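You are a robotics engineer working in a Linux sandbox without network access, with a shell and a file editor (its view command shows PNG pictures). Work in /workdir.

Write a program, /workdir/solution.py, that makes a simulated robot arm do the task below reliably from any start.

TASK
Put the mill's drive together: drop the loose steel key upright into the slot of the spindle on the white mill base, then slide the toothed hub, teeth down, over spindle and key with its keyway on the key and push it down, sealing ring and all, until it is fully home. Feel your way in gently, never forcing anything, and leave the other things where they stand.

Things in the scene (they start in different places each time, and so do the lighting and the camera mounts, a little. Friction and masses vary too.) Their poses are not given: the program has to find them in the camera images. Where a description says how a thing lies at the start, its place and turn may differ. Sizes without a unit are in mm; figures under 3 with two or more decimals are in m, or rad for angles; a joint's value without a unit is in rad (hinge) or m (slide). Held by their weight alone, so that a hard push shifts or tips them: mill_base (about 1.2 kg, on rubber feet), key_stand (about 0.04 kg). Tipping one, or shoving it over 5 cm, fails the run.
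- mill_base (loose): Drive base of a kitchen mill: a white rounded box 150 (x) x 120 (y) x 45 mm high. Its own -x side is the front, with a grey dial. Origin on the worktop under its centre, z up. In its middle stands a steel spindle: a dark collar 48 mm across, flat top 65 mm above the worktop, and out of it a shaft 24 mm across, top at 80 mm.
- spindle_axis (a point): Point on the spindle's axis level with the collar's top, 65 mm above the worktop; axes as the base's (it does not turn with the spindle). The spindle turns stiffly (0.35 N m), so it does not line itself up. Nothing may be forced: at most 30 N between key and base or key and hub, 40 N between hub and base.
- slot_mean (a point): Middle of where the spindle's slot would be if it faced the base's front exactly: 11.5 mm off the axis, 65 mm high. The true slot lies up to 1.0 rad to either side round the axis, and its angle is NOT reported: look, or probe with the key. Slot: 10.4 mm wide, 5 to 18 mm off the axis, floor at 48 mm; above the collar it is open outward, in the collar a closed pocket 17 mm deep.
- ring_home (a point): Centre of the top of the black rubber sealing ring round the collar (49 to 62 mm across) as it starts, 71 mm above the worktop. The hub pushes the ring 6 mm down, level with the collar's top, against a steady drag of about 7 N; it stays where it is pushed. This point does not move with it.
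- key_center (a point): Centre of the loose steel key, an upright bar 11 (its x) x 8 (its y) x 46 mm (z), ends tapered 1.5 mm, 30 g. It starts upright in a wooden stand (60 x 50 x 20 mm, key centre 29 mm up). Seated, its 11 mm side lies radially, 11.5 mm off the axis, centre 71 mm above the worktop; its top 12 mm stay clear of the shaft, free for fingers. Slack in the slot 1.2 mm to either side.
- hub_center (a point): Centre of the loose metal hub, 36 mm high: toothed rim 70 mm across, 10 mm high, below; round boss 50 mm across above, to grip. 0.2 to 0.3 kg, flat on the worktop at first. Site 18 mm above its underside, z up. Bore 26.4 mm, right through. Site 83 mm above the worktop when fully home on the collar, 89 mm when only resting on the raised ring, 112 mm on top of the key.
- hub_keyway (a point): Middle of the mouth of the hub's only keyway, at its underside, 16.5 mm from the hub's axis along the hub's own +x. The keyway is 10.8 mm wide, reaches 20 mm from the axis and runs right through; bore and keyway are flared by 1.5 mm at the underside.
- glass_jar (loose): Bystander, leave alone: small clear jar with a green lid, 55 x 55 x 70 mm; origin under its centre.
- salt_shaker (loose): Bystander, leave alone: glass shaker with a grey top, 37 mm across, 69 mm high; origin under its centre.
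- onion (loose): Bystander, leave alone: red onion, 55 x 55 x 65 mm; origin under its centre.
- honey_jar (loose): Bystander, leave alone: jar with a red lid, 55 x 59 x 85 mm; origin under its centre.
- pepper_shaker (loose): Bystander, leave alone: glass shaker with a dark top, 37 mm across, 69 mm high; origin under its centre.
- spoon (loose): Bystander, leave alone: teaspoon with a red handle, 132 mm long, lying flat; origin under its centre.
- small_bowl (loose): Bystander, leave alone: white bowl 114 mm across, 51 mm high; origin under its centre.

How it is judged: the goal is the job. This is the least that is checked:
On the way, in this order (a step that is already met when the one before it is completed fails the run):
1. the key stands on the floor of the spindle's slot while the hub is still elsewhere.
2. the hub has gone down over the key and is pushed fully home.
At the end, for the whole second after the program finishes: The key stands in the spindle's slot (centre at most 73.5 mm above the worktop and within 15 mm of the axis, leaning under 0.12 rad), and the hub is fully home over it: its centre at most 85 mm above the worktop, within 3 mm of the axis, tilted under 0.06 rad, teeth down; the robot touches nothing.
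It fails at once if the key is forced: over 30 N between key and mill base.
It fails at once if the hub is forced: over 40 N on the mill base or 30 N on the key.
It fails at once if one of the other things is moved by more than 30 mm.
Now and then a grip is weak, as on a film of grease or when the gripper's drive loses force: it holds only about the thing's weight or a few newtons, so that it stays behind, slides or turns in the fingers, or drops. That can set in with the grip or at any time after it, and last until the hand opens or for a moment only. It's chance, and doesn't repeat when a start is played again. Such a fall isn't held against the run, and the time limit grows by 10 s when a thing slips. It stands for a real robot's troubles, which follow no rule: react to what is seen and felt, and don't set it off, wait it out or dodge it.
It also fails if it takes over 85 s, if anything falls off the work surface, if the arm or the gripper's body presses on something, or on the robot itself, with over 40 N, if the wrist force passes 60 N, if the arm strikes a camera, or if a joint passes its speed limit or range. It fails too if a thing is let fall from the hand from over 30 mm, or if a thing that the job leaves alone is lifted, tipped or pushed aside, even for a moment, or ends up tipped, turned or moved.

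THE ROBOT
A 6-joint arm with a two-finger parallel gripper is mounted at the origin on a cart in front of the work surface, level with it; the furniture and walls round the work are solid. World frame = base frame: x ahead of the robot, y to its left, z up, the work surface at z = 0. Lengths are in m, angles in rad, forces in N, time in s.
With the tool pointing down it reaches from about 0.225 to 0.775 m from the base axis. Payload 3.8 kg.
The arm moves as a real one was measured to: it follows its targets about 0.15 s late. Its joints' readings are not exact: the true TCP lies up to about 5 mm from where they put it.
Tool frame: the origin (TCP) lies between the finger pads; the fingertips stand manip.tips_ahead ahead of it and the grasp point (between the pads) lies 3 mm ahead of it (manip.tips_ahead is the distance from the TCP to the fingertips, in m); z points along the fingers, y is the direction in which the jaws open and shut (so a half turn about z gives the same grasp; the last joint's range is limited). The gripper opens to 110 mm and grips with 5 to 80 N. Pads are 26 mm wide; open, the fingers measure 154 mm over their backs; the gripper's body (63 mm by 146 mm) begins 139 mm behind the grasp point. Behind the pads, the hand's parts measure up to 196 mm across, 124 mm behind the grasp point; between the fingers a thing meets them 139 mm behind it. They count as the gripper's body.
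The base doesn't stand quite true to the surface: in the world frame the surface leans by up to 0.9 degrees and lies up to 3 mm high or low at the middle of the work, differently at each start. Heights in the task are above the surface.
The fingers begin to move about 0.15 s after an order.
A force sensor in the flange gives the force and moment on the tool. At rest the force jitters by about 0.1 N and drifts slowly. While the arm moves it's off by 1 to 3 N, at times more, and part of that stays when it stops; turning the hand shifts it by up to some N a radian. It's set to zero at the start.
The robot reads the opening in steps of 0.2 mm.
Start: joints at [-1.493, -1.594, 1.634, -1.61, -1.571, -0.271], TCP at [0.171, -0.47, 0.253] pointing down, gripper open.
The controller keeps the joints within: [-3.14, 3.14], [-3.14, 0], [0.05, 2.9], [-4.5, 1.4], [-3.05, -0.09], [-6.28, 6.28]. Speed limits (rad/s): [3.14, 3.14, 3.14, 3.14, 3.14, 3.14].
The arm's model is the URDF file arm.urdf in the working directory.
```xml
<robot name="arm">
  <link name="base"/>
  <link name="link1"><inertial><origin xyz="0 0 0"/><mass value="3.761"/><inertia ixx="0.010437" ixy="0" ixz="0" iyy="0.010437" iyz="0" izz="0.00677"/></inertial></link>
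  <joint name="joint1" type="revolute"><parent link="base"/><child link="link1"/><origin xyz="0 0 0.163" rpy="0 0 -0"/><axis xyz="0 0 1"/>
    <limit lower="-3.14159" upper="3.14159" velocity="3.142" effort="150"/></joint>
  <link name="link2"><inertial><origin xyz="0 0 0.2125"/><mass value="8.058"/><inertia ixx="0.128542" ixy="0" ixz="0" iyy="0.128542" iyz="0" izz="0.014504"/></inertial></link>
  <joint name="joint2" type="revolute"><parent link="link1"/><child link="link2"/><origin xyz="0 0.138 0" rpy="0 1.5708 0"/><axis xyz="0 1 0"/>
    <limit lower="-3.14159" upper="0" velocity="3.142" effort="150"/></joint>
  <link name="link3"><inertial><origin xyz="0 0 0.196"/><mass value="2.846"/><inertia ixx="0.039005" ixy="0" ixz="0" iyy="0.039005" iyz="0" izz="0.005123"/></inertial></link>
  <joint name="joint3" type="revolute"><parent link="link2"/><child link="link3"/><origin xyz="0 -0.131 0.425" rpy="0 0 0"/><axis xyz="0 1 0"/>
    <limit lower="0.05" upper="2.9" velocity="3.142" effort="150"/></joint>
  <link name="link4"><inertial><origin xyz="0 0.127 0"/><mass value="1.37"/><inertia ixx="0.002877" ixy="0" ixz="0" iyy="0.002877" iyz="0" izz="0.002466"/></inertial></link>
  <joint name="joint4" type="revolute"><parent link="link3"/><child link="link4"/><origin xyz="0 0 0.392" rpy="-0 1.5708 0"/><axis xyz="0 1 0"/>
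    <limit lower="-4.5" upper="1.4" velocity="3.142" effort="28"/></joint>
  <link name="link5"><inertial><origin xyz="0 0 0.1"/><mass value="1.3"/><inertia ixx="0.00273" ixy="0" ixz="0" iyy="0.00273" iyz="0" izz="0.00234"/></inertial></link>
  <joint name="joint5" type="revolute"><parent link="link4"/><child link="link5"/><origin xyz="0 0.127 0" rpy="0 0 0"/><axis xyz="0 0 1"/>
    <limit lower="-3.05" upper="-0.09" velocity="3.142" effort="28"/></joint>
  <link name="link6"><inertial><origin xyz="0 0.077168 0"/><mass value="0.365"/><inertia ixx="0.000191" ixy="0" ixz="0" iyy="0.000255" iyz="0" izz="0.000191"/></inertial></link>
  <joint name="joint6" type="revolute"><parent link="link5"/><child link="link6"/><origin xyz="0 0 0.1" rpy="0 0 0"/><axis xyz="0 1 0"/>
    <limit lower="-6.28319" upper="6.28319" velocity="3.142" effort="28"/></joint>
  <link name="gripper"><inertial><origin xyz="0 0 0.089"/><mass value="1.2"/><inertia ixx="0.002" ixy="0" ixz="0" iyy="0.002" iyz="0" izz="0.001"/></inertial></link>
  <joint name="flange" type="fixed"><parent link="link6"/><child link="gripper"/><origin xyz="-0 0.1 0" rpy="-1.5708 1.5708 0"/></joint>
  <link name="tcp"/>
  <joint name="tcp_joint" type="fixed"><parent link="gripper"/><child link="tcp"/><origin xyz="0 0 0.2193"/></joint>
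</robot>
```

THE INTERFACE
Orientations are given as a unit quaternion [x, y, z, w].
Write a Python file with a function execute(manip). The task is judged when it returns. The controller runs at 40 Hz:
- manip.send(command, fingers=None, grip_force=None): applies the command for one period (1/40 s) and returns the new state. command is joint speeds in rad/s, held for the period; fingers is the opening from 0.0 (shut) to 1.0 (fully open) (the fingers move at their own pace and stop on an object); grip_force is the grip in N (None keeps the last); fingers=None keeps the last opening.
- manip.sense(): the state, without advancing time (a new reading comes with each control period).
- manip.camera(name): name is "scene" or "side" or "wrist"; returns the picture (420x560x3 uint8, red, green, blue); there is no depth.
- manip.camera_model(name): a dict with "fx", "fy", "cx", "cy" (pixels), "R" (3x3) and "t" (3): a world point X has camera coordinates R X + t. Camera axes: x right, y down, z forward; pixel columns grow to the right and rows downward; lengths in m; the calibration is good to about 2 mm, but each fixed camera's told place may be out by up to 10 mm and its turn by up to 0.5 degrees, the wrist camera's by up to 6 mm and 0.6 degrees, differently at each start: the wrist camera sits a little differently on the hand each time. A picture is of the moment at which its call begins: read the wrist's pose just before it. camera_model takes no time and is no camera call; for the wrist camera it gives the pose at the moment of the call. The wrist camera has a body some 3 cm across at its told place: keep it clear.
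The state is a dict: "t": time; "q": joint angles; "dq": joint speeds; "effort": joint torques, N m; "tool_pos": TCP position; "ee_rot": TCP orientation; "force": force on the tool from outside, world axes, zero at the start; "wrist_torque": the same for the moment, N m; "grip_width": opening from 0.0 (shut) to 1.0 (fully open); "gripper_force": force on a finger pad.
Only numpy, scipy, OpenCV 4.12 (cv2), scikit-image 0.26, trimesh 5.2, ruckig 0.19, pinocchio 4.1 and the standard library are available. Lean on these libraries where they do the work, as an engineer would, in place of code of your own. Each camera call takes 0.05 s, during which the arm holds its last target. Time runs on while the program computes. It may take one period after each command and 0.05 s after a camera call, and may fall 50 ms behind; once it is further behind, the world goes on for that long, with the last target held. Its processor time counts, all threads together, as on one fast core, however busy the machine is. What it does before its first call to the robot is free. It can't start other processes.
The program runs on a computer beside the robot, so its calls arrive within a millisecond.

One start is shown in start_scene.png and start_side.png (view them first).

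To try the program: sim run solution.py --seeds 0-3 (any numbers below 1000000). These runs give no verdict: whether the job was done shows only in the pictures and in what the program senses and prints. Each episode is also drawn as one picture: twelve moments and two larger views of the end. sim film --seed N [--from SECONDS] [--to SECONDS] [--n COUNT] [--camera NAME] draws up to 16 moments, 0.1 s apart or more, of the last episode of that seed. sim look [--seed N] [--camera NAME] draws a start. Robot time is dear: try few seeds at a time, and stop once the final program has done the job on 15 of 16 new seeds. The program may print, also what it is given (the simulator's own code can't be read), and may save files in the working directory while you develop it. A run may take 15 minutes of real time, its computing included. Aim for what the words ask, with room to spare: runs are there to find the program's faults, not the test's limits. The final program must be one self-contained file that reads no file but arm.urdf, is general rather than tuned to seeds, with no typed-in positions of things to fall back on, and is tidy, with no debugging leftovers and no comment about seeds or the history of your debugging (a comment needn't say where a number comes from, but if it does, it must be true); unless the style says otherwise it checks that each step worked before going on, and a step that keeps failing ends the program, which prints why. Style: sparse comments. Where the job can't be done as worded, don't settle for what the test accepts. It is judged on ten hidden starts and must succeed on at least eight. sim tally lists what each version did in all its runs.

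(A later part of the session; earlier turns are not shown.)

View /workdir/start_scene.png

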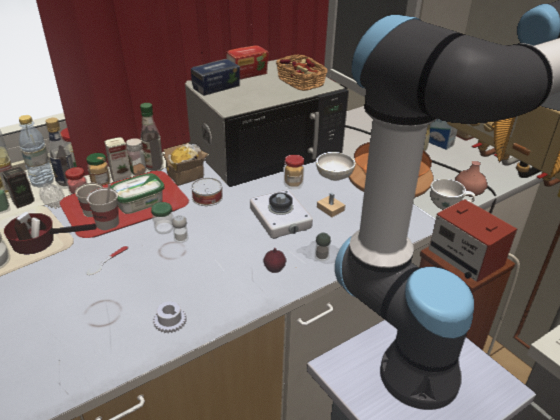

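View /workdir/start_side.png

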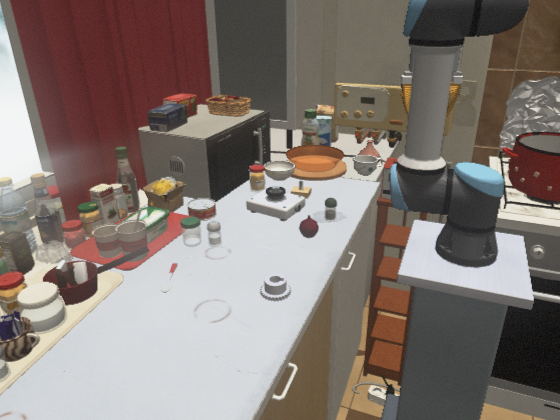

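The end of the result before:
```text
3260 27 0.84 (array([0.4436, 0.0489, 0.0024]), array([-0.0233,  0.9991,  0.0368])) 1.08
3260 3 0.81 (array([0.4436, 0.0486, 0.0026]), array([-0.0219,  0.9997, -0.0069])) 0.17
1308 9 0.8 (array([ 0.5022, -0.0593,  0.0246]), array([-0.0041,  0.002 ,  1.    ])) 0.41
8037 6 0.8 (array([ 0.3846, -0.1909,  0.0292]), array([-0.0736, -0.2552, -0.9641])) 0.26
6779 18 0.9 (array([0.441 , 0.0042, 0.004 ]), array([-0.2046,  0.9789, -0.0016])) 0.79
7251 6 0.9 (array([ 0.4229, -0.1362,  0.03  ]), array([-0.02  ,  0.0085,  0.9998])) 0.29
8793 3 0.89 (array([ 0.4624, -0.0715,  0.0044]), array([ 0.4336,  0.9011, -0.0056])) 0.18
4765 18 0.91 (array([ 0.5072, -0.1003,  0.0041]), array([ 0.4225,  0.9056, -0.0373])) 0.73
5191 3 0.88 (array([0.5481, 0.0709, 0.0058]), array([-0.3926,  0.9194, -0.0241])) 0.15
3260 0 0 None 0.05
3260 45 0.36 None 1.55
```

```bash
cd /workdir; cp solution.py dev/verbose.py; wc -l solution.py; sed -n 1,470p solution.py
```

```bash
cd /workdir; sed -n '470,$p' solution.py
```

```text
1111 solution.py
"""Assemble the mill's drive: key into the spindle's slot, then the hub over both.

The wrist camera, the joint readings and the worktop's lean are first calibrated on the
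mill base's four screws and on the fingers. From then on all poses are in the worktop's
frame: a thing's pose is (x, y, z, yaw, roll, pitch), the hand's is (x, y, z, yaw, pitch)
of the point midway between the fingertips.
"""
from functools import cached_property

import cv2
import numpy as np
import pinocchio as pin
from scipy import ndimage
from scipy.optimize import least_squares

cv2.setNumThreads(1)

DT = 1 / 40
MM = 1e-3
FULL_OPENING = 0.110
PAD_HALF, PAD_GIVE, EMPTY = 0.013, 0.009, 0.0008
WRIST_BEHIND_TIPS = 0.341

SCREWS = np.array([[60, 45, 45.2], [-60, 45, 45.2], [-60, -45, 45.2], [60, -45, 45.2]]) * MM
SHAFT_TOP, RING_TOP, COLLAR_TOP, SLOT_FLOOR = 0.080, 0.071, 0.065, 0.048
SLOT_RADIUS = 0.0115
KEY_LENGTH, KEY_WIDE, KEY_THICK = 0.046, 0.011, 0.008
BASE_SIZE, STAND_SIZE = (0.150, 0.120, 0.045), (0.060, 0.050, 0.020)
KEY_TOP_IN_STAND, STAND_TOP = 0.052, STAND_SIZE[2]
HUB_HEIGHT, RIM_HEIGHT, BOSS_WIDTH, HUB_TEETH = 0.036, 0.010, 0.050, 28
BORE_RADIUS, KEYWAY_HALF, KEYWAY_REACH = 0.0132, 0.0054, 0.020

SURVEY = [(0.45, -0.22, 0.32), (0.48, 0.0, 0.32), (0.45, 0.22, 0.32)]
SURVEY_AREA, SURVEY_STEP = (0.48, 0.72), 1.25 * MM
TRAVEL = 0.115  # the lowest part of hand or load clears everything on the worktop
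TRIES = 6

KEY_DEPTH = 0.012  # of the key's top between the fingers
KEY_HANG = KEY_LENGTH - KEY_DEPTH
HUB_HANG = 0.0135  # of the hub's underside below the fingertips
KEY_FORCE, TILTED_FORCE, HUB_FORCE = 20.0, 12.0, 45.0
FEEL_SPEED, FEEL_FORCE, SIDE_LIMIT = 0.013, 3.5, 10.0
GRASP_SPEED, PUSH_SPEED, PUSH_FORCE = 0.025, 0.006, 17.0
KEY_SIDESTEPS = [(1.8, 0), (-1.8, 0), (0, 1.4), (0, -1.4), (3.6, 0), (-3.6, 0)]
HUB_SIDESTEPS = [(1.8, 0), (-1.8, 0), (0, 1.8), (0, -1.8)]
HUB_LEVELS = [0.0, 0.045, 0.068, 0.090]


class Failure(Exception):
    """A step that cannot be completed."""


def wrap(angle, period=2 * np.pi):
    return (angle + period / 2) % period - period / 2


def heading(angle):
    return np.array([np.cos(angle), np.sin(angle), 0.0])


def placement(pose):
    x, y, z, yaw, roll, pitch = pose
    return pin.SE3(pin.rpy.rpyToMatrix(roll, pitch, yaw), np.array([x, y, z]))


def hand_placement(pose):
    x, y, z, yaw, pitch = pose
    return placement((x, y, z, yaw, np.pi, pitch))


def transform(frame, points):
    return points @ frame.rotation.T + frame.translation


class Rig:
    """Arm and wrist camera model with their calibration."""

    # camera shift and turn, joint offsets, worktop roll, pitch and height
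    SIGMA = np.r_[[4 * MM] * 3, [0.008] * 3, 1e-5, [0.005] * 4, 0.015, 0.012, 0.012, 5 * MM]

    def __init__(self, manip):
        self.model = pin.buildModelFromUrdf("arm.urdf")
        self.data = self.model.createData()
        self.tcp = self.model.getFrameId("tcp")
        self.tips = pin.SE3(np.eye(3), np.array([0, 0, manip.tips_ahead]))
        self.set_calibration(np.zeros(len(self.SIGMA)))
        q, cam = np.array(manip.sense()["q"]), manip.camera_model("wrist")
        self.told_mount = (pin.SE3(np.array(cam["R"]), np.array(cam["t"])) * self.hand(q)).inverse()
        self.focal = np.array([cam["fx"], cam["fy"]])
        self.centre = np.array([cam["cx"], cam["cy"]])

    def set_calibration(self, c):
        self.calibration = c
        self.mount_error = pin.SE3(pin.exp3(c[3:6]), c[:3])
        self.offsets = c[6:12]
        self.worktop = pin.SE3(pin.exp3(np.r_[c[12:14], 0]), np.array([0, 0, c[14] + 0.5 * c[13]]))

    def mount(self):
        return self.told_mount * self.mount_error

    def hand(self, q):
        pin.framesForwardKinematics(self.model, self.data, q + self.offsets)
        return self.worktop * self.data.oMf[self.tcp] * self.tips

    def joints(self, goal, q):
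        for _ in range(20):
            error = pin.log6(self.tips * self.hand(q).actInv(goal) * self.tips.inverse()).vector
            if error @ error < 1e-12:
                break
            jacobian = pin.computeFrameJacobian(self.model, self.data, q + self.offsets, self.tcp, pin.LOCAL)
            q = q + np.linalg.solve(jacobian, error)
        return q

    def pixels(self, camera, points):
        local = transform(camera.inverse(), points)
        return local[..., :2] / local[..., 2:] * self.focal + self.centre


class View:
    """One wrist picture and where it was taken from."""

    def __init__(self, rig, state, picture):
        self.rig = rig
        self.q = np.array(state["q"])
        self.opening = state["grip_width"] * FULL_OPENING
        self.rgb = picture.astype(np.float32)
        self.grey = cv2.cvtColor(self.rgb, cv2.COLOR_RGB2GRAY)
        self.value = np.maximum.reduce(cv2.split(self.rgb))
        self.warmth = self.rgb[..., 0] - self.rgb[..., 2]
        self.clear = self._beside_fingers()

    def _beside_fingers(self):
        mask = np.ones(self.grey.shape, np.uint8)
        back = [(1, 2), (-20, 14), (-50, 26), (-80, 38), (-130, 48)]
        for side in (-1, 1):
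            corners = np.array([(x, side * (self.opening / MM / 2 + y), z)
                                for z, thick in back for y in (-1, thick) for x in (-15, 15)]) * MM
            spots = self.rig.pixels(self.rig.mount(), corners)
            cv2.fillConvexPoly(mask, cv2.convexHull(spots.round().astype(np.int32)), 0)
        mask[:3], mask[-3:], mask[:, :3], mask[:, -3:] = 0, 0, 0, 0
        return mask

    @cached_property
    def clutter(self):
        """Where the picture shows anything but bare worktop."""
        smooth = cv2.blur(self.grey, (3, 3))
        level = np.median(smooth[:240:4, ::4])
        edges = cv2.morphologyEx(smooth, cv2.MORPH_GRADIENT, np.ones((9, 9), np.uint8)) > 0.15 * level
        return np.uint8(edges | (np.abs(smooth - level) > 0.3 * level))

    def hand(self):
        return self.rig.hand(self.q)

    def camera(self):
        return self.hand() * self.rig.mount()

    def project(self, points):
        return self.rig.pixels(self.camera(), points)

    def sees(self, points):
        return sample(self.clear, self.project(points)[None])[0] > 0

    def plan(self, image, centre, height, size, step):
        """The image laid onto a level plane, columns along x and rows along y."""
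        shape = np.round(np.broadcast_to(size, 2) / step).astype(int) | 1
        corners = np.float32([[0, 0], [1, 0], [1, 1], [0, 1]]) * np.float32(shape - 1)
        world = np.c_[np.asarray(centre)[:2] + (corners - (shape - 1) / 2) * step, np.full(4, height)]
        homography = cv2.getPerspectiveTransform(corners, np.float32(self.project(world)))
        return cv2.warpPerspective(image, homography, tuple(shape), flags=cv2.INTER_LINEAR | cv2.WARP_INVERSE_MAP)


def sample(image, spots):
    return cv2.remap(image, spots.astype(np.float32), None, cv2.INTER_LINEAR)


def grid(radius, step):
    n = int(round(radius / step))
    x, y = np.meshgrid(*[np.arange(-n, n + 1) * step] * 2)
    return np.hypot(x, y), np.arctan2(y, x)


# An outline is an array of triples: a point on an edge, a neighbour along the edge and
# a neighbour on the edge's dark side.

def outline(points, along, across):
    return np.stack([points, points + MM * np.asarray(along), points + MM * np.asarray(across)], axis=1)


def arc(radius, z, gap=0.0, outward=1):
    angles = np.linspace(gap, 2 * np.pi - gap, 48, endpoint=gap > 0)
    rays = np.c_[np.cos(angles), np.sin(angles), np.zeros(48)]
    return outline(rays * radius + [0, 0, z], np.cross([0, 0, 1], rays), outward * rays)


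def segment(a, b, across, count=8):
    along = np.subtract(b, a)
    return outline(np.linspace(a, b, count), along / np.linalg.norm(along), across)


def rectangle(half_x, half_y, z, count):
    x, y = 0.75 * half_x, 0.75 * half_y
    return np.vstack([segment((s * half_x, -y, z), (s * half_x, y, z), (s, 0, 0), count) for s in (-1, 1)] +
                     [segment((-x, s * half_y, z), (x, s * half_y, z), (0, s, 0), count) for s in (-1, 1)])


def finger_edges(opening):
    parts = []
    for s in (-1, 1):
        y = s * opening / 2
        parts += [segment((-0.009, y, 0), (0.010, y, 0), (0, s, 0), 12),
                  segment((PAD_HALF, y, -0.005), (PAD_HALF, y, -0.040), (-1, 0, 0), 12)]
    return np.vstack(parts)


STAND_EDGES = rectangle(0.030, 0.025, STAND_TOP, 14)
KEY_EDGES = rectangle(0.0046, 0.0031, 0.0, 6)
KEY_CORNERS = np.array([(x * (KEY_WIDE / 2 - taper), y * (KEY_THICK / 2 - taper), z * (KEY_LENGTH / 2 - 0.0015 + taper))
                        for x in (-1, 1) for y in (-1, 1) for z in (-1, 1) for taper in (0, 0.0015)])
BOSS_EDGES = arc(BOSS_WIDTH / 2, HUB_HEIGHT - 0.001)
BORE_EDGES = arc(BORE_RADIUS, HUB_HEIGHT, gap=0.55, outward=-1)
HUB_EDGES = np.vstack(
    [BORE_EDGES, segment((KEYWAY_REACH, -0.004, HUB_HEIGHT), (KEYWAY_REACH, 0.004, HUB_HEIGHT), (-1, 0, 0))] +
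    [segment((0.0135, s * KEYWAY_HALF, HUB_HEIGHT), (0.0185, s * KEYWAY_HALF, HUB_HEIGHT), (0, -s, 0)) for s in (-1, 1)])
BORE_FACING, BOSS_FACING = -0.04, 0.11
FINGER_HULL = np.array([(x, side * (14 + 0.4 * back), -back) for x in (-25, -15, 15, 25)
                        for side in np.linspace(-1.35, 1.35, 7) for back in range(3, 170, 13)]) * MM


def find_edges(spots, image, reach, contrast):
    """Where the image falls off most steeply across a projected outline."""
    spot, along, across = spots[:, 0], spots[:, 1] - spots[:, 0], spots[:, 2] - spots[:, 0]
    normals = along[:, ::-1] * [1, -1] / np.linalg.norm(along, axis=1, keepdims=True)
    normals *= np.sign((normals * across).sum(1))[:, None]
    steps = np.arange(-reach - 1.5, reach + 1.6, 0.5)
    profile = sample(image, spot[:, None] + normals[:, None] * steps[:, None])
    fall = profile[:, :-4] + profile[:, 1:-3] - profile[:, 3:-1] - profile[:, 4:]
    peak = fall[:, 1:-1].argmax(1) + 1
    before, top, after = (fall[np.arange(len(peak)), peak + k] for k in (-1, 0, 1))
    found = (top > 2 * contrast) & (top >= before) & (top >= after)
    shift = steps[peak + 2] + 0.25 * (after - before) / np.maximum(2 * top - before - after, 1e-6)
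    return spot + normals * shift[:, None], normals, found


def soften(errors, scale):
    """Cauchy loss in the form of residuals, so that priors can stay quadratic beside it."""
    return np.sign(errors) * scale * np.sqrt(np.log1p((errors / scale) ** 2))


def fit_pose(views, edges, pose, sigma, reaches=(5, 2.5, 1.5), channel="grey", facing=-1.0):
    """Fits an outline to the pictures; returns the pose and the share of it that matches.

    Bare metal can be as bright as the worktop, so an edge may be made to count only where
    its dark side wall is turned to the camera: facing is the least cosine for that.
    """
    start, sigma = np.array(pose, float), np.array(sigma, float)
    free = np.flatnonzero(sigma)
    cameras = [view.camera() for view in views]
    rig = views[0].rig

    def pose_of(u):
        result = start.copy()
        result[free] += u * sigma[free]
        return result

    def misfit(u):
        points = transform(placement(pose_of(u)), edges[:, 0])
        return np.concatenate([((rig.pixels(camera, points[ok]) - spots) * normals).sum(1)
                               for camera, ok, spots, normals in matches])

    u = np.zeros(len(free))
    for reach in reaches:
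        placed = transform(placement(pose_of(u)), edges)
        matches, visible = [], 0
        for view, camera in zip(views, cameras):
            spots, normals, ok = find_edges(rig.pixels(camera, placed), getattr(view, channel), reach, 7)
            sight = camera.translation - placed[:, 0]
            cosine = ((placed[:, 2] - placed[:, 0]) * sight).sum(1) / MM / np.linalg.norm(sight, axis=1)
            seen = view.sees(placed[:, 0]) & (cosine > facing)
            ok &= seen
            visible += seen.sum()
            matches.append((camera, ok, spots[ok], normals[ok]))
        u = least_squares(lambda u: np.r_[soften(misfit(u), 0.25 * reach), 0.4 * u], u, max_nfev=12, xtol=1e-3).x
    return pose_of(u), (np.abs(misfit(u)) < 0.55 * reaches[-1]).sum() / max(visible, len(edges) / 3)


def survey_peaks(views, height, score, margin, count=1):
    """The best places by score(view, plan), as (score, point, view), best first."""
    peaks = []
    for view in views:
        centre = view.hand().translation
        def plan(image):
            return view.plan(image, centre, height, SURVEY_AREA, SURVEY_STEP)
        clear = cv2.distanceTransform(plan(view.clear), cv2.DIST_L2, 3) * SURVEY_STEP > margin
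        scores = score(view, plan) * clear
        for _ in range(count):
            _, best, _, spot = cv2.minMaxLoc(scores)
            xy = centre[:2] + (np.array(spot) - (np.array(scores.shape[::-1]) - 1) / 2) * SURVEY_STEP
            peaks.append((best, np.r_[xy, 0.0], view))
            cv2.circle(scores, spot, 25, 0, -1)
    return sorted(peaks, key=lambda peak: -peak[0])


def correlate(image, template):
    pad = len(template) // 2
    image = cv2.copyMakeBorder(image, pad, pad, pad, pad, cv2.BORDER_REPLICATE)
    return cv2.matchTemplate(image, template.astype(np.float32), cv2.TM_CCOEFF_NORMED)


def spot_base(views):
    radius, _ = grid(0.040, SURVEY_STEP)
    template = (radius < 0.012) + 0.2 * (radius < 0.024) + 1.2 * (radius > 0.032)
    score, centre, view = survey_peaks(views, RING_TOP, lambda v, plan: correlate(plan(v.grey), template), 0.030)[0]
    if score < 0.6:
        raise Failure("the mill base is not in sight")
    yaws = np.arange(0, np.pi, 0.02)
    screws = np.array([transform(placement((*centre, yaw, 0, 0)), SCREWS) for yaw in yaws])
    dots = cv2.blur(dark_dots(view.grey), (7, 7))
    return np.r_[centre, yaws[np.sqrt(sample(dots, view.project(screws))).sum(1).argmax()], 0, 0]


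def dark_dots(grey):
    return cv2.morphologyEx(grey, cv2.MORPH_BLACKHAT, np.ones((17, 17), np.uint8))


def find_screws(view, base):
    """(screw number, pixel) of each screw head that shows as a clean round dot."""
    found = []
    screws = transform(placement(base), SCREWS)
    for number, (screw, spot) in enumerate(zip(screws, view.project(screws))):
        half = 24
        corner = spot.round().astype(int) - half
        patch = dark_dots(cv2.getRectSubPix(view.grey, (2 * half + 1,) * 2, (corner + half).astype(float)))
        rim = view.project(screw + arc(0.0045, 0)[:, 0])
        area = cv2.contourArea(rim.astype(np.float32))
        depth = np.percentile(patch, 99)
        _, labels, stats, centres = cv2.connectedComponentsWithStats(np.uint8(patch > max(0.5 * depth, 20)))
        for label in np.argsort(np.linalg.norm(centres - half, axis=1)):
            x, y, w, h, size = stats[label]
            inside = min(x, y) > 1 and max(x + w, y + h) < 2 * half
            if inside and 0.6 < size / area < 1.5 and size > 0.62 * w * h and abs(w - h) < 0.35 * w:
                weight = cv2.dilate(np.uint8(labels == label), np.ones((3, 3))) * np.clip(patch / depth - 0.25, 0, 0.5)
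                moments = cv2.moments(weight)
                pixel = corner + np.array([moments["m10"], moments["m01"]]) / moments["m00"]
                if sample(view.clear, (rim - spot + pixel)[None]).all():
                    found.append((number, pixel))
                break
    return found


def calibrate(rig, views, base):
    """Adjusts the rig and the base's pose to the screws and fingers seen in the views."""
    count = len(Rig.SIGMA)
    screws = [(view, find_screws(view, base)) for view in views]
    screws = [(view, *map(np.array, zip(*found))) for view, found in screws if found]
    if sum(len(numbers) for _, numbers, _ in screws) < 10:
        raise Failure("too few of the base's screws were seen to calibrate")

    def apply(u):
        rig.set_calibration(u[:count] * Rig.SIGMA)
        return base + np.r_[u[-3:-1] * 0.01, 0, u[-1] * 0.05, 0, 0]

    def misfit(u):
        heads = transform(placement(apply(u)), SCREWS)
        mount = rig.mount()
        return np.concatenate(
            [(view.project(heads[numbers]) - pixels).ravel() / 0.08 for view, numbers, pixels in screws] +
            [(((rig.pixels(mount, points) - spots) * normals).sum(1) + 0.5 * u[count]) / 0.6
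             for points, spots, normals in fingers] + [u])

    u, fingers = np.zeros(count + 4), []
    u = least_squares(misfit, u, loss="soft_l1", f_scale=3, max_nfev=25, xtol=1e-3).x
    for reach in (6, 2):
        apply(u)
        fingers = []
        for view in (view for view in views if view.opening > 0.02):
            edges = finger_edges(view.opening)
            spots, normals, ok = find_edges(rig.pixels(rig.mount(), edges), view.rgb[..., 2].copy(), reach, 15)
            fingers.append((edges[ok, 0], spots[ok], normals[ok]))
        u = least_squares(misfit, u, loss="cauchy", f_scale=3, max_nfev=15, xtol=1e-3).x
    error = np.median(np.abs(misfit(u)[:2 * sum(len(numbers) for _, numbers, _ in screws)])) * 0.08
    print("cal", error, u.round(2), [len(n) for _, n, _ in screws], [len(f[0]) for f in fingers])
    if error > 0.3:
        raise Failure("the calibration does not fit the pictures")
    return apply(u)


def around(view, image, centre, z, radii, count=360):
    """The image on circles about a vertical axis, one row per radius."""
    angles = np.arange(count) * 2 * np.pi / count
    rays = np.c_[np.cos(angles), np.sin(angles), np.zeros(count)]
    return sample(image, view.project(np.multiply.outer(radii, rays) + [centre[0], centre[1], z]))


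def notch_angle(profile, half_width):
    """Direction of the middle of the one bump in a profile taken round a circle."""
    angles = np.arange(len(profile)) * 2 * np.pi / len(profile)
    window = np.abs(wrap(angles[:, None] - angles)) < half_width
    rough = angles[(window @ profile).argmax()]
    offsets = wrap(angles - rough)
    weight = np.clip(profile - np.median(profile), 0, None) * (np.abs(offsets) < 1.8 * half_width)
    return rough + weight @ offsets / max(weight.sum(), 1e-9)


def find_slot(views, base):
    """The spindle's pose, its yaw pointing at the slot."""
    darkness = 0
    for view in views:
        rings = around(view, view.grey, base, SHAFT_TOP, np.linspace(0.0065, 0.0100, 6))
        darkness = darkness + np.clip(0.85 - rings / np.median(rings), 0, 0.3).mean(0)
    return np.r_[base[:3], notch_angle(darkness, 0.45), 0, 0]


def woodiness(view):
    r, g, b = cv2.split(cv2.blur(view.rgb, (3, 3)) + 1)
    return np.float32((b < 0.62 * r) & (b > 0.22 * r) & (g > 0.52 * r) & (g < 0.85 * r))


def spot_stand(views):
    radius, _ = grid(0.048, SURVEY_STEP)
    template = np.clip((0.036 - radius) / 0.010, 0, 1) * (radius > 0.007)
    guesses = []
    for _, centre, view in survey_peaks(views, STAND_TOP, lambda v, plan: correlate(plan(woodiness(v)), template),
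                                        0.015, count=2):
        yaws = np.arange(0, np.pi, 0.1)
        placed = np.array([transform(placement((*centre, yaw, 0, 0)), STAND_EDGES[:, 0]) for yaw in yaws])
        inner = placed + 0.12 * (centre - placed) * [1, 1, 0]
        drop = sample(view.warmth, view.project(inner)) - sample(view.warmth, view.project(2 * placed - inner))
        pose = (*centre, yaws[drop.sum(1).argmax()], 0, 0)
        guesses.append(fit_pose([view], STAND_EDGES, pose, (0.01, 0.01, 0, 0.3, 0, 0), channel="warmth"))
        if guesses[-1][1] > 0.85:
            break
    pose, match = max(guesses, key=lambda guess: guess[1])
    print("stand", [round(g[1], 2) for g in guesses])
    if match < 0.6:
        raise Failure("the key's stand is not in sight")
    return pose


def fit_key_top(views, top):
    """The pose of the key's top face if it is near the given one and as high, else None."""
    guesses = top + np.array([(x * MM, y * MM, 0, turn, 0, 0)
                              for x in range(-5, 6) for y in range(-5, 6) for turn in (0, np.pi / 2)])
    edges = np.array([transform(placement(guess), KEY_EDGES) for guess in guesses])
    inner, outer = 2 * edges[:, :, 0] - edges[:, :, 2], (edges[:, :, 0] + edges[:, :, 2]) / 2
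    contrast = sum(np.clip(sample(view.grey, view.project(inner)) - sample(view.grey, view.project(outer)), -20, 20)
                   for view in views)
    guess = guesses[contrast.sum(1).argmax()]
    pose, match = fit_pose(views, KEY_EDGES, guess, (0.002, 0.002, 0.002, 0, 0, 0), (2.5, 2.2))
    print("key top", pose - top, match)
    return np.r_[pose[:2], guess[2:]] if match > 0.65 and -0.006 < pose[2] - top[2] < 0.003 else None


def spot_changes(before, after):
    """Places where the later survey shows something dark and colourless anew, biggest first."""
    blobs = []
    for old, new in zip(before, after):
        centre = new.hand().translation
        was, now, warmth, clear = (view.plan(image, centre, 0.025, SURVEY_AREA, SURVEY_STEP) for view, image in (
            (old, old.value), (new, new.value), (new, new.warmth), (new, new.clear)))
        was = cv2.erode(was, np.ones((3, 3))) * np.median(new.grey) / np.median(old.grey)
        dark = np.uint8((now < 0.85 * was - 8) & (np.abs(warmth) < 0.3 * now) & (clear > 0))
        _, _, stats, middles = cv2.connectedComponentsWithStats(cv2.morphologyEx(dark, cv2.MORPH_OPEN, np.ones((2, 2))))
        places = centre[:2] + (middles[1:] - (np.array(dark.shape[::-1]) - 1) / 2) * SURVEY_STEP
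        blobs += zip(stats[1:, cv2.CC_STAT_AREA] * SURVEY_STEP ** 2, places)
    return [np.r_[place, 0.0] for area, place in sorted(blobs, key=lambda blob: -blob[0]) if area > 60 * MM ** 2]


def within(points, pose, size):
    """Whether points lie in a box of the size that stands at the pose."""
    local = np.abs(transform(placement(pose).inverse(), points))
```

```text
    local = np.abs(transform(placement(pose).inverse(), points))
    return (local < np.multiply(size, (0.5, 0.5, 1))).all(-1)


def key_mask(view):
    """Narrow things darker than their ground, with their bright faces filled in."""
    ground = cv2.morphologyEx(view.value, cv2.MORPH_CLOSE, np.ones((29, 29), np.uint8))
    dark = np.uint8((view.value < 0.88 * ground) & (view.warmth < 0.3 * view.value))
    return cv2.morphologyEx(dark, cv2.MORPH_CLOSE, cv2.getStructuringElement(cv2.MORPH_ELLIPSE, (19, 19)))


def carve_key(views, place, solids):
    """Guesses (centre, axis) for what all views show above the place: lying, leaning, upright."""
    step = 0.002
    cells = np.stack(np.mgrid[-25:26, -25:26, 1:52], axis=-1) * step + place
    rows = cells.reshape(len(cells) ** 2, -1, 3)
    full = np.all([sample(key_mask(view) | (1 - view.clear), view.project(rows)) for view in views], axis=0)
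    full = full.reshape(cells.shape[:3])
    for pose, size in solids:
        full &= ~within(cells, pose, size)
    labels, _ = ndimage.label(ndimage.binary_opening(full, np.ones((2, 2, 2))))
    guesses = []
    for label in np.argsort(-np.bincount(labels.ravel())[1:])[:3] + 1:
        points = cells[labels == label]
        lowest = points[points[:, 2] < points[:, 2].min() + 0.009]
        level = np.r_[np.linalg.eigh(np.cov(lowest[:, :2].T))[1][:, 1], 0.0]
        guesses += [(lowest.mean(0), level), (points.mean(0), np.linalg.eigh(np.cov(points.T))[1][:, 2]),
                    (lowest.mean(0) + [0, 0, 0.018], np.array([0, 0, 1.0])),
                    (lowest.mean(0) + 0.009 * level, level), (lowest.mean(0) - 0.009 * level, level)]
    return guesses


def fit_key(views, frame, solids):
    """Fits the silhouette of the key, its long axis z: the placement and the share that matches."""
    rig, cameras = views[0].rig, [view.camera() for view in views]
    sigma = np.array([0.004, 0.004, 0.008, 0.2, 0.2, 0.4])

    def frame_of(u):
        return frame * pin.SE3(pin.exp3(u[3:] * sigma[3:]), u[:3] * sigma[:3])

    def misfit(u):
        placed = frame_of(u)
        return np.concatenate([((rig.pixels(camera, transform(placed, points)) - spots) * normals).sum(1)
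                               for camera, points, spots, normals in matches])

    u = np.zeros(6)
    for reach in (7, 4, 2.5, 2):
        matches, visible, placed = [], 0, frame_of(u)
        for view, camera in zip(views, cameras):
            corners = rig.pixels(camera, transform(placed, KEY_CORNERS))
            hull = KEY_CORNERS[cv2.convexHull(np.float32(corners), returnPoints=False)[:, 0]]
            edges = []
            for a, b in zip(hull, np.roll(hull, 1, axis=0)):
                shares = np.arange(0.0009, np.linalg.norm(b - a), 0.002)[:, None] / np.linalg.norm(b - a)
                points = a + shares * (b - a)
                edges.append(np.stack([points, points + b - a, 0 * points], axis=1))
            edges = np.vstack(edges)
            points = transform(placed, edges)
            seen = view.sees(points[:, 0])
            for pose, size in solids:
                seen &= ~within(points[:, 0], pose, size)
            spots, normals, ok = find_edges(rig.pixels(camera, points), view.value, reach, 7)
            ok &= seen
            visible += seen.sum()
            matches.append((camera, edges[ok, 0], spots[ok], normals[ok]))
        u = least_squares(lambda u: np.r_[soften(misfit(u), 0.3 * reach), 0.4 * u], u, max_nfev=8, xtol=1e-2).x
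    above_worktop = transform(frame_of(u), KEY_CORNERS)[:, 2].min() > -0.0035
    return frame_of(u), above_worktop * (np.abs(misfit(u)) < 0.8).sum() / max(visible, 40 * len(views))


def find_key(views, place, solids):
    """The key's placement however it lies near the place, or None."""
    fits = []
    for centre, axis in carve_key(views, place, solids):
        across = np.cross(axis, [0.01, 0.02, 1.0])
        across /= np.linalg.norm(across)
        for roll in np.arange(3) * np.pi / 3:
            rotation = np.c_[across, np.cross(axis, across), axis] @ pin.exp3(np.array([0, 0, roll]))
            fits.append(fit_key(views, pin.SE3(rotation, centre), solids))
            print("fallen", centre, axis, fits[-1][0].translation, fits[-1][0].rotation[:, 2], fits[-1][1])
        if max(match for _, match in fits) > 0.8:
            break
    frame, match = max(fits, key=lambda fit: fit[1], default=(None, 0.0))
    return frame if match > 0.6 else None


def key_grasps(key):
    """Ways to take the key: (cost, hand pose, swing), swing being the pitch that stands it upright.

    A key that does not point upward is taken at one end by the corners of the tilted
    fingers. A swing of None is a plain grasp, good only for moving it somewhere roomier.
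    """
    faces = key.rotation[:, :2].T
    for axis in (end * key.rotation[:, 2] for end in (-1, 1) if end * key.rotation[2, 2] < 0.3):
        yaws = [np.arctan2(way[1], way[0]) + turn for way in (axis, *faces) for turn in (0, np.pi)]
        for yaw in (yaw for yaw in yaws if abs(heading(yaw + np.pi / 2) @ axis) < 0.08):
            twist = 1 - np.abs(faces @ heading(yaw + np.pi / 2)).max()
            in_line = np.arctan2(-axis @ heading(yaw), -axis[2])
            for swing in (swing for swing in (0.0, 0.3, 0.55, 0.8, 0.95, 1.1) if abs(in_line + swing) < 0.82):
                outward, pad = (hand_placement((0, 0, 0, yaw, in_line + s)).rotation[:, 0] for s in (0, swing))
                to_corner = PAD_HALF * pad - 0.003 * outward - 0.002 * axis
                tips = key.translation - (KEY_LENGTH / 2 - KEY_DEPTH) * axis + min(swing / 0.8, 1) * to_corner
                yield 3 * twist + 0.3 * swing, np.r_[tips, yaw, in_line + swing], swing
        if abs(axis[2]) < 0.3:
            for along in (0.0, 0.008, 0.016, 0.024):
                yield 0.4 + 5 * along, np.r_[key.translation + along * axis - [0, 0, 0.003], yaws[0], 0.0], None


def spot_hub(views, levels):
    """Looks for the ring of teeth with the hub standing at each of the levels."""
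    radius, angle = grid(0.037, SURVEY_STEP)
    band = np.exp(-((radius - 0.0328) / 0.0018) ** 2)
    kernels = [np.float32(band * wave(HUB_TEETH * angle) / band.sum()) for wave in (np.cos, np.sin)]

    def teeth(view, plan):
        image = np.log(plan(view.grey) + 20)
        return cv2.blur(np.hypot(*[cv2.filter2D(image, -1, kernel) for kernel in kernels]), (3, 3))

    peaks = [(score, centre + [0, 0, level]) for level in levels
             for score, centre, _ in survey_peaks(views, level + RIM_HEIGHT, teeth, 0.020, count=3)]
    guesses = []
    for score, centre in sorted(peaks, key=lambda peak: -peak[0])[:9]:
        guesses.append(fit_hub(views, np.r_[centre, 0, 0, 0], (0.005, 0.005, 0, 0.3, 0, 0)))
        print("hub", round(score, 3), centre.round(3), guesses[-1][1])
        if guesses[-1][1] > 0.75:
            break
    pose, match = max(guesses, key=lambda guess: guess[1])
    if match < 0.4:
        raise Failure("the hub is not in sight")
    return pose


def keyway_angle(views, pose):
    """The yaw at which top face, bore wall and see-through explain the pictures best."""
    radius, angle = grid(0.0225, 0.75 * MM)
    inside = radius < 0.0225
    points = (radius * np.exp(1j * angle))[inside]
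    yaws = np.arange(0, 2 * np.pi, 0.06)

    def is_open(p):
        turned = p * np.exp(-1j * yaws)[:, None]
        in_keyway = (np.abs(turned.imag) < KEYWAY_HALF) & (turned.real > 0) & (turned.real < KEYWAY_REACH)
        return (np.abs(p) < BORE_RADIUS) | in_keyway

    top, mouth, score = pose[2] + HUB_HEIGHT, is_open(points), 0
    for view in views:
        grey, clear = (view.plan(image, pose, top, 0.045, 0.75 * MM)[inside] for image in (view.grey, view.clear))
        eye = view.camera().translation - [pose[0], pose[1], top]
        through = mouth & is_open(points + (points - complex(*eye[:2])) * HUB_HEIGHT / eye[2])
        for part in (~mouth, mouth & ~through, through):
            part = np.float32(part & (clear > 0))
            score = score + (part @ (grey - grey.mean())) ** 2 / (part.sum(1) + 1)
    return yaws[score.argmax()]


def fit_hub(views, pose, sigma):
    """Centres on bore and boss, finds the keyway, then fits the bore with its keyway."""
    pose, _ = fit_pose(views, np.vstack([BORE_EDGES, BOSS_EDGES]), pose, np.multiply(sigma, [1, 1, 1, 0, 0, 0]), (4, 2),
                       facing=np.repeat([BORE_FACING, BOSS_FACING], [len(BORE_EDGES), len(BOSS_EDGES)]))
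    pose[3] = keyway_angle(views, pose)
    return fit_pose(views, HUB_EDGES, pose, sigma, (3, 1.5), facing=BORE_FACING)


def shows_boss(views, pose):
    _, match = fit_pose(views, BOSS_EDGES, pose, (0.0002, 0.0002, 0, 0, 0, 0), (3.5,), facing=BOSS_FACING)
    print("boss", match)
    return match > 0.2


class Robot:
    """Straight-line motion, the gripper, the wrist camera and force-guarded moves."""

    def __init__(self, manip):
        self.manip = manip
        self.rig = Rig(manip)
        self.state = manip.sense()
        self.q = np.array(self.state["q"])
        hand = self.rig.hand(self.q)
        self.pose = np.r_[hand.translation, np.arctan2(hand.rotation[1, 0], hand.rotation[0, 0]), 0.0]
        self.fingers, self.grip_force = 1.0, KEY_FORCE
        self.zero = np.zeros(3)
        self.gripping, self.last_held = False, None

    def step(self):
        speeds = (self.rig.joints(hand_placement(self.pose), self.q) - self.q) / DT
        speeds /= max(1.0, np.abs(speeds).max() / 2.7)
        self.q = self.q + speeds * DT
        self.state = self.manip.send(speeds, self.fingers, self.grip_force)
        if self.gripping and not self.is_empty():
            self.last_held = self.position() * [1, 1, 0]

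    def wait(self, seconds):
        for _ in range(round(seconds / DT)):
            self.step()

    def turn_to(self, yaw, period=2 * np.pi):
        """The equivalent of yaw that is nearest to the hand's and within the wrist's range."""
        options = wrap(yaw, period) + period * np.arange(-2, 4)
        return min(options[(options > -1.9) & (options < 7.5)], key=lambda option: abs(option - self.pose[3]))

    def move(self, position, yaw=None, pitch=0.0, speed=0.45):
        start = self.pose
        change = np.r_[position, start[3] if yaw is None else yaw, pitch] - start
        at_speed = max(np.linalg.norm(change[:3]) / speed, abs(change[3]) / 2.1, abs(change[4]) / 1.1)
        steps = int(max(np.pi / 2 * at_speed, np.sqrt(1.5 * at_speed), 0.1) / DT) + 1
        for k in range(1, steps + 1):
            self.pose = start + change * np.sin(np.pi / 2 * k / steps) ** 2
            self.step()

    def to_height(self, z, speed=0.35):
        self.move(np.r_[self.pose[:2], z], pitch=self.pose[4], speed=speed)

    def position(self):
        return self.rig.hand(np.array(self.state["q"])).translation

    def opening(self):
        return self.state["grip_width"] * FULL_OPENING

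    def set_opening(self, width):
        self.fingers, self.gripping = width / FULL_OPENING, False

    def release(self, width):
        self.set_opening(width)
        self.wait(0.35)

    def grip(self, force):
        self.fingers, self.grip_force, self.gripping = 0.0, force, True
        self.wait(0.3)
        for _ in range(10):
            before = self.opening()
            self.wait(0.1)
            if abs(self.opening() - before) < 0.3 * MM:
                break

    def holds(self, width):
        return max(width - PAD_GIVE, EMPTY) < self.opening() < width + 0.002

    def is_empty(self):
        return self.gripping and self.opening() < EMPTY

    def look(self, settle=0.25):
        self.wait(settle)
        state = self.manip.sense()
        return View(self.rig, state, self.manip.camera("wrist"))

    def tare(self):
        self.wait(0.15)
        readings = []
        for _ in range(6):
            self.step()
            readings.append(self.state["force"])
        self.zero = np.mean(readings, axis=0)

    def force(self):
        return self.state["force"] - self.zero

    def creep(self, goal, speed, limit):
        """Moves to goal; stops and returns False on meeting the limit force against the motion."""
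        start = self.pose[:3].copy()
        way = goal - start
        length = max(np.linalg.norm(way), 1e-9)
        for gone in np.arange(speed * DT, length + 4 * speed * DT, speed * DT):
            self.pose[:3] = start + way * min(gone / length, 1.0)
            self.step()
            force = self.force()
            if -force @ way / length > limit or np.linalg.norm(force[:2]) > SIDE_LIMIT or self.is_empty():
                self.pose[:3] += way * ((self.position() - self.pose[:3]) @ way) / length ** 2
                return False
        return True

    def lower(self, z, speed, limit):
        return self.creep(np.r_[self.pose[:2], z], speed, limit)

    def feel_down(self, z, past, sidesteps):
        """Lowers towards z; True once lower than past. Steps aside from whatever blocks it."""
        centre, sidesteps = self.pose[:3].copy(), list(sidesteps)
        for _ in range(len(sidesteps) + 4):
            if self.lower(z, FEEL_SPEED, FEEL_FORCE) or self.position()[2] < past:
                return True
            if self.is_empty():
                break
            push = self.force() * [1, 1, 0]
            print("blocked", self.position(), self.force())
            self.to_height(self.pose[2] + 0.0015, 0.05)
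            if np.linalg.norm(push) > 2:
                goal = self.pose[:3] + 0.0008 * push / np.linalg.norm(push)
            elif sidesteps:
                goal = np.r_[(centre + sidesteps.pop(0))[:2], self.pose[2]]
            else:
                break
            self.creep(goal, FEEL_SPEED, FEEL_FORCE)
        return False


def sidesteps(yaw, steps):
    return [MM * (ahead * heading(yaw) + left * heading(yaw + np.pi / 2)) for ahead, left in steps]


class Job:
    def __init__(self, manip):
        self.robot = Robot(manip)
        self.survey = self.take_survey()
        base = spot_base(self.survey)
        close = []
        for yaw, z, opening in ((np.pi, 0.13, FULL_OPENING), (np.pi / 2, 0.17, 0.030), (0.0, 0.125, 0.090)):
            self.robot.set_opening(opening)
            self.robot.move(base[:3] + 0.06 * heading(yaw) + [0, 0, z], yaw)
            close.append(self.robot.look())
        self.views = self.survey + close
        self.base = calibrate(self.robot.rig, self.views, base)
        self.spindle = find_slot(close, self.base)
        self.stand = spot_stand(self.survey)
        self.hub = spot_hub(self.survey, [0.0])
        print("spindle", self.spindle, [find_slot([v], self.base)[3].round(3) for v in close])

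    def take_survey(self):
        robot = self.robot
        robot.set_opening(0.0)
        views, order = [], 1 if robot.pose[1] < 0 else -1
        for spot in SURVEY[::order]:
            robot.move(spot, robot.turn_to(np.pi), speed=0.55)
            views.append(robot.look(0.15))
        return views[::order]

    def crowding(self, points):
< truncated lines 326-332 >
...se, (0.06, 0.06, SHAFT_TOP))
        return taken.mean(1)

    def awkwardness(self, poses):
        """Cost of each tilted hand pose: things in the fingers' way, and the wrist's reach."""
        frames = [hand_placement(pose) for pose in poses]
        wrists = np.array([transform(frame, np.array([0, 0, -WRIST_BEHIND_TIPS])) for frame in frames])
        radius = np.hypot(wrists[:, 0], wrists[:, 1])
        excess = np.max([0 * radius, 0.32 - radius, radius - 0.72, wrists[:, 0] - 0.65], axis=0)
        return 20 * self.crowding(np.array([transform(frame, FINGER_HULL) for frame in frames])) + 50 * excess

    def look_from(self, place, yaw, ahead=0.0, left=0.0, z=TRAVEL):
        shift = ahead * heading(yaw) + left * heading(yaw + np.pi / 2)
        self.robot.move(np.r_[(place[:3] + shift)[:2], z], yaw)
        return self.robot.look()

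    def seat_key(self):
        top = self.key_in_stand()
        for _ in range(TRIES):
            if top is None:
                fallen = self.find_fallen_key()
                if fallen is not None:
                    top = self.stand_key_up(fallen)
                elif self.key_is_seated():
                    return
                else:
                    raise Failure("the key is lost from sight")
            elif not self.take_key(top):
                top = self.key_in_stand() if top[2] > KEY_LENGTH + 0.003 else self.key_standing(top)
            elif not self.insert_key():
                top = self.stand_key_down(np.r_[0, 0, KEY_HANG + 0.005], 0.0)
            elif self.key_is_seated():
                return
            else:
                top = None
        raise Failure("the key could not be seated in the slot")

    def key_in_stand(self):
        """Pose of the key's top face, or None if the stand is empty."""
        self.robot.set_opening(0.060)
        yaw = self.robot.turn_to(self.stand[3], np.pi)
        views = [self.look_from(self.stand, yaw, ahead) for ahead in (0.06, 0.0)]
        stand, match = fit_pose(views, STAND_EDGES, self.stand, (0.005, 0.005, 0.001, 0.1, 0, 0), (10, 4, 1.5), "warmth")
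        print("stand", stand, match)
        if match < 0.6:
            raise Failure("the key's stand is no longer where it was")
        self.stand = stand
        return fit_key_top(views, stand + [0, 0, KEY_TOP_IN_STAND, 0, 0, 0])

    def key_standing(self, top):
        """Measured pose of the top face of a key expected upright there, or None."""
        self.robot.set_opening(0.060)
        yaw = self.robot.turn_to(top[3], np.pi)
        return fit_key_top([self.look_from(top, yaw, ahead, z=TRAVEL + 0.01) for ahead in (0.0, 0.07)], top)

    def take_key(self, top):
        robot = self.robot
        robot.set_opening(0.024)
        robot.move(np.r_[top[:2], top[2] + 0.05], robot.turn_to(top[3], np.pi))
        robot.to_height(top[2] + 0.006)
        robot.tare()
        if robot.lower(top[2] - KEY_DEPTH, GRASP_SPEED, 5):
            robot.grip(KEY_FORCE)
            print("grip", robot.opening(), robot.state["gripper_force"], robot.state["t"])
            if robot.holds(KEY_THICK) and robot.state["gripper_force"] > KEY_FORCE / 2:
                robot.to_height(TRAVEL + KEY_HANG, 0.2)
                return robot.holds(KEY_THICK)
        robot.release(0.024)
        robot.to_height(TRAVEL)
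        return False

    def insert_key(self):
        """Takes the key to the slot; False if it would not go in and is still in the hand."""
        robot = self.robot
        slot = self.spindle[:3] + SLOT_RADIUS * heading(self.spindle[3])
        robot.move(slot + [0, 0, TRAVEL + KEY_HANG], robot.turn_to(self.spindle[3], np.pi), speed=0.35)
        if robot.is_empty():
            return True
        # A key that has slid in the fingers hangs up to KEY_DEPTH lower.
        robot.to_height(SHAFT_TOP + KEY_LENGTH + 0.001, 0.2)
        robot.tare()
        entered = robot.feel_down(SLOT_FLOOR + KEY_HANG - 0.0015, SLOT_FLOOR + KEY_LENGTH + 0.002,
                                  sidesteps(self.spindle[3], KEY_SIDESTEPS))
        print("key in", entered, robot.position()[2] - KEY_HANG, robot.force(), robot.opening(), robot.state["t"])
        if not entered and not robot.is_empty():
            robot.to_height(TRAVEL + KEY_HANG, 0.2)
            return False
        robot.wait(0.1)
        robot.release(0.024)
        robot.to_height(TRAVEL + 0.01)
        return True

    def key_is_seated(self):
        slot = self.spindle[:3] + SLOT_RADIUS * heading(self.spindle[3])
        return self.key_standing(np.r_[slot[:2], SLOT_FLOOR + KEY_LENGTH, self.spindle[3:]]) is not None

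    def places_to_search(self):
        if self.robot.last_held is not None:
            yield self.robot.last_held
        yield from spot_changes(self.survey, self.take_survey())[:1]
        yield self.stand[:3] * [1, 1, 0]

    def find_fallen_key(self):
        solids = [(self.base, np.add(BASE_SIZE, (0.003, 0.003, 0))), (self.stand, STAND_SIZE)]
        for place in self.places_to_search():
            print("search", place, self.robot.state["t"])
            self.robot.set_opening(0.090)
            yaw = self.robot.turn_to(np.pi if place[0] > 0.45 else 0.0)
            views = [self.look_from(place, yaw, ahead, left, TRAVEL + 0.02)
                     for ahead, left in ((0.01, 0.0), (0.11, 0.07), (0.11, -0.07))]
            self.views += views
            key = find_key(views, place, solids)
            if key is not None:
                return key
        return None

    def stand_key_up(self, key):
        """Picks up a fallen key and stands it on the worktop; the pose of its top face, or None."""
        robot = self.robot
        plain_bias = 0.0
        for _ in range(3):
            costs, poses, swings = zip(*key_grasps(key))
            costs = self.awkwardness(poses) + costs + [plain_bias * (swing is None) for swing in swings]
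            pose, swing = poses[costs.argmin()], swings[costs.argmin()]
            print("options", costs, swing)
            robot.set_opening(0.019)
            robot.move(np.r_[pose[:2], TRAVEL + 0.01], robot.turn_to(pose[3]))
            robot.move(np.r_[pose[:2], TRAVEL], pitch=pose[4])
            robot.to_height(pose[2] + 0.020, 0.25)
            robot.tare()
            reached = robot.lower(pose[2], 0.018, 2.0)
            robot.grip(TILTED_FORCE)
            print("tilted grip", reached, pose, robot.position(), robot.opening(), robot.force(), robot.state["t"])
            hand = robot.rig.hand(robot.q)
            robot.to_height(TRAVEL + 0.04, 0.2)
            if robot.is_empty():
                robot.move(robot.pose[:3])
                if reached or swing is None:
                    break
                plain_bias = -100.0
            elif swing is None:
                underside = hand.actInv(key.translation - [0, 0, 0.005])
                key = self.set_key_down(underside, 0.0, 0.08) * hand.actInv(key)
                plain_bias = 100.0
            else:
                ends = transform(hand.actInv(key), np.array([[0, 0, -1], [0, 0, 1]]) * KEY_LENGTH / 2)
                return self.stand_key_down(ends[ends[:, 2].argmax()], swing)
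        return None

    def stand_key_down(self, foot, pitch):
        hand = self.set_key_down(foot, pitch, 0.05)
        return self.key_standing(np.r_[hand.act(foot)[:2], KEY_LENGTH, self.robot.pose[3], 0, 0])

    def set_key_down(self, foot, pitch, room):
        """Sets the foot (in the hand's frame) on a clear spot; the hand's placement on letting go."""
        robot = self.robot
        spots = np.array([(x, y, 0.0) for x in np.arange(0.40, 0.59, 0.03) for y in np.arange(-0.27, 0.34, 0.03)])
        patch = np.array([share * room * heading(a) for share in (0.2, 0.6, 1.0) for a in np.arange(0, 6.2, 0.4)])
        costs = 10 * self.crowding(spots[:, None] + patch + [0, 0, 0.005]) + np.linalg.norm(spots - robot.pose[:3], axis=1)
        turns = np.linspace(-np.pi, np.pi, 13)
        options = [(costs[k] + 0.1 * abs(turn), spots[k], robot.pose[3] + turn) for k in costs.argsort()[:16] for turn in turns]
        poses = [np.r_[spot - hand_placement((0, 0, 0, yaw, pitch)).act(foot), yaw, pitch] for _, spot, yaw in options]
        costs = self.awkwardness(poses) + [cost for cost, _, _ in options]
        pose = poses[costs.argmin()]
        print("set down", pose, costs.min())
        robot.move(np.r_[pose[:2], TRAVEL + 0.04], robot.turn_to(pose[3]), speed=0.35)
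        robot.move(robot.pose[:3], pitch=pitch)
        robot.to_height(pose[2] + 0.008, 0.2)
        robot.tare()
        r = robot.lower(pose[2] - 0.012, 0.008, 1.5)
        robot.wait(0.2)
        print("stood", r, robot.position(), robot.force(), robot.opening(), robot.state["t"])
        hand = robot.rig.hand(robot.q)
        robot.release(0.024)
        robot.to_height(TRAVEL)
        return hand

    def seat_hub(self):
        for attempt in range(TRIES + 1):
            self.measure_hub()
            on_axis = np.linalg.norm(self.hub[:2] - self.spindle[:2]) < 0.003
            if on_axis and self.hub[2] < COLLAR_TOP + 0.0015:
                return
            if attempt < TRIES and self.grasp_hub():
                if on_axis and self.hub[2] < RING_TOP + 0.004:
                    self.push_hub_home()
                elif self.lift_hub():
                    self.insert_hub()
        raise Failure("the hub could not be brought home")

    def measure_hub(self):
        """Measures the hub from close by and leaves the hand above it, turned to grasp it."""
        robot = self.robot
        for _ in range(2):
            robot.set_opening(0.090)
            z = max(TRAVEL + 0.01, self.hub[2] + HUB_HEIGHT + 0.025)
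            turn = self.roomiest_turn()
            yaw = robot.turn_to(self.hub[3] + turn)
            views = [self.look_from(self.hub, yaw, ahead, left, z) for ahead, left in ((0.05, 0.03), (0.0, 0.0))]
            hub, match = fit_hub(views, self.hub, (0.005, 0.005, 0.003, 0.3, 0, 0))
            print("hub", hub, match, turn, robot.state["t"])
            if match > 0.55:
                if not shows_boss(views, hub):
                    raise Failure("the hub lies upside down, and this program cannot turn it over")
                self.hub = hub
                return
            robot.to_height(z + 0.05)
            self.hub = spot_hub(self.take_survey(), HUB_LEVELS)
        raise Failure("the hub does not lie level where it can be grasped")

    def roomiest_turn(self):
        """The hand's turn from the keyway that keeps the fingers' backs clearest of other things."""
        turns = np.linspace(-0.9, 0.9, 13)
        backs = np.array([(x, side * y, z) for x in (-15, 0, 15) for side in (-1, 1)
                          for y, z in ((48, 25), (56, 45), (62, 60), (68, 75))]) * MM
        points = np.array([transform(placement(self.hub + [0, 0, 0, turn, 0, 0]), backs) for turn in turns])
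        return turns[(self.crowding(points) + 0.04 * np.abs(turns)).argmin()] * (self.hub[2] < 0.06)

    def grasp_hub(self):
        robot = self.robot
        robot.set_opening(0.062)
        turn = np.clip(wrap(robot.pose[3] - self.hub[3]), -0.9, 0.9)
        robot.move(self.hub[:3] + [0, 0, HUB_HEIGHT + 0.006], robot.turn_to(self.hub[3] + turn), speed=0.3)
        robot.tare()
        if robot.lower(self.hub[2] + HUB_HANG, GRASP_SPEED, 5):
            robot.grip(HUB_FORCE)
            print("grip", robot.opening(), robot.state["gripper_force"], robot.force(), robot.state["t"])
            if robot.holds(BOSS_WIDTH) and robot.state["gripper_force"] > HUB_FORCE / 2:
                self.held = robot.rig.hand(robot.q).actInv(placement(self.hub))
                return True
        self.leave_hub()
        return False

    def leave_hub(self):
        self.robot.release(0.064)
        self.robot.to_height(max(TRAVEL + 0.01, self.robot.pose[2] + 0.045))

    def hub_in_hand(self):
        """The held hub's pose and how far it has slid down, or None if it is not held true."""
        view = self.robot.look()
        if not self.robot.holds(BOSS_WIDTH):
            return None
        frame = view.hand() * self.held
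        expected = np.r_[frame.translation, np.arctan2(frame.rotation[1, 0], frame.rotation[0, 0]), 0, 0]
        for slide in (0.0, 0.006, 0.012, 0.018):
            pose, match = fit_pose([view], HUB_EDGES, expected - [0, 0, slide, 0, 0, 0],
                                   (0.002, 0.002, 0.002, 0.1, 0, 0), (4, 2, 1.5), facing=BORE_FACING)
            print("in hand", pose - expected, match)
            if match > 0.6 and np.linalg.norm(pose[:2] - expected[:2]) < 0.004:
                return pose, expected[2] - pose[2]
        return None

    def lift_hub(self):
        robot = self.robot
        robot.to_height(max(TRAVEL, self.hub[2] + 0.02) + HUB_HANG, 0.2)
        held = self.hub_in_hand()
        if held and held[1] < 0.004:
            return True
        self.put_hub_back()
        return False

    def put_hub_back(self):
        robot = self.robot
        if robot.holds(BOSS_WIDTH):
            robot.move(np.r_[self.hub[:2], robot.pose[2]], speed=0.35)
            robot.to_height(self.hub[2] + HUB_HEIGHT + 0.004, 0.2)
            robot.tare()
            robot.lower(self.hub[2] + HUB_HANG - 0.002, 0.02, 5)
        self.leave_hub()

    def insert_hub(self):
        robot = self.robot
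        yaw = robot.turn_to(self.spindle[3] + robot.pose[3] - self.hub[3])
        turned = yaw - robot.pose[3]
        robot.move(np.r_[self.spindle[:2], robot.pose[2]], yaw, speed=0.35)
        held = self.hub_in_hand()
        if held:
            pose, slide = held
            hang = HUB_HANG + (slide if slide > 0.003 else 0.0)
            robot.move(np.r_[robot.pose[:2] + self.spindle[:2] - pose[:2], SLOT_FLOOR + KEY_LENGTH + 0.004 + hang],
                       yaw + wrap(self.spindle[3] - pose[3]), speed=0.2)
            robot.tare()
            if robot.feel_down(RING_TOP + 0.002 + hang, RING_TOP + 0.004 + hang, sidesteps(self.spindle[3], HUB_SIDESTEPS)):
                self.push_hub_home()
                return
            robot.to_height(TRAVEL + hang, 0.1)
        if robot.is_empty():
            self.leave_hub()
            self.hub = self.spindle + [0, 0, RING_TOP, 0, 0, 0]
        else:
            self.hub[3] += turned
            self.put_hub_back()

    def push_hub_home(self):
        """Pushes until the collar stops the hub; slipping fingers end up pushing on its rim."""
        robot = self.robot
        r = robot.lower(COLLAR_TOP + RIM_HEIGHT - 0.002, PUSH_SPEED, PUSH_FORCE)
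        print("home", r, robot.position()[2] - HUB_HANG, robot.force(), robot.state["t"])
        robot.wait(0.2)
        self.leave_hub()
        self.hub = self.spindle + [0, 0, COLLAR_TOP, 0, 0, 0]


def execute(manip):
    try:
        job = Job(manip)
        job.seat_key()
        job.seat_hub()
        print("done: the key is seated and the hub is home")
    except Failure as failure:
        print(f"stopped: {failure}")
```

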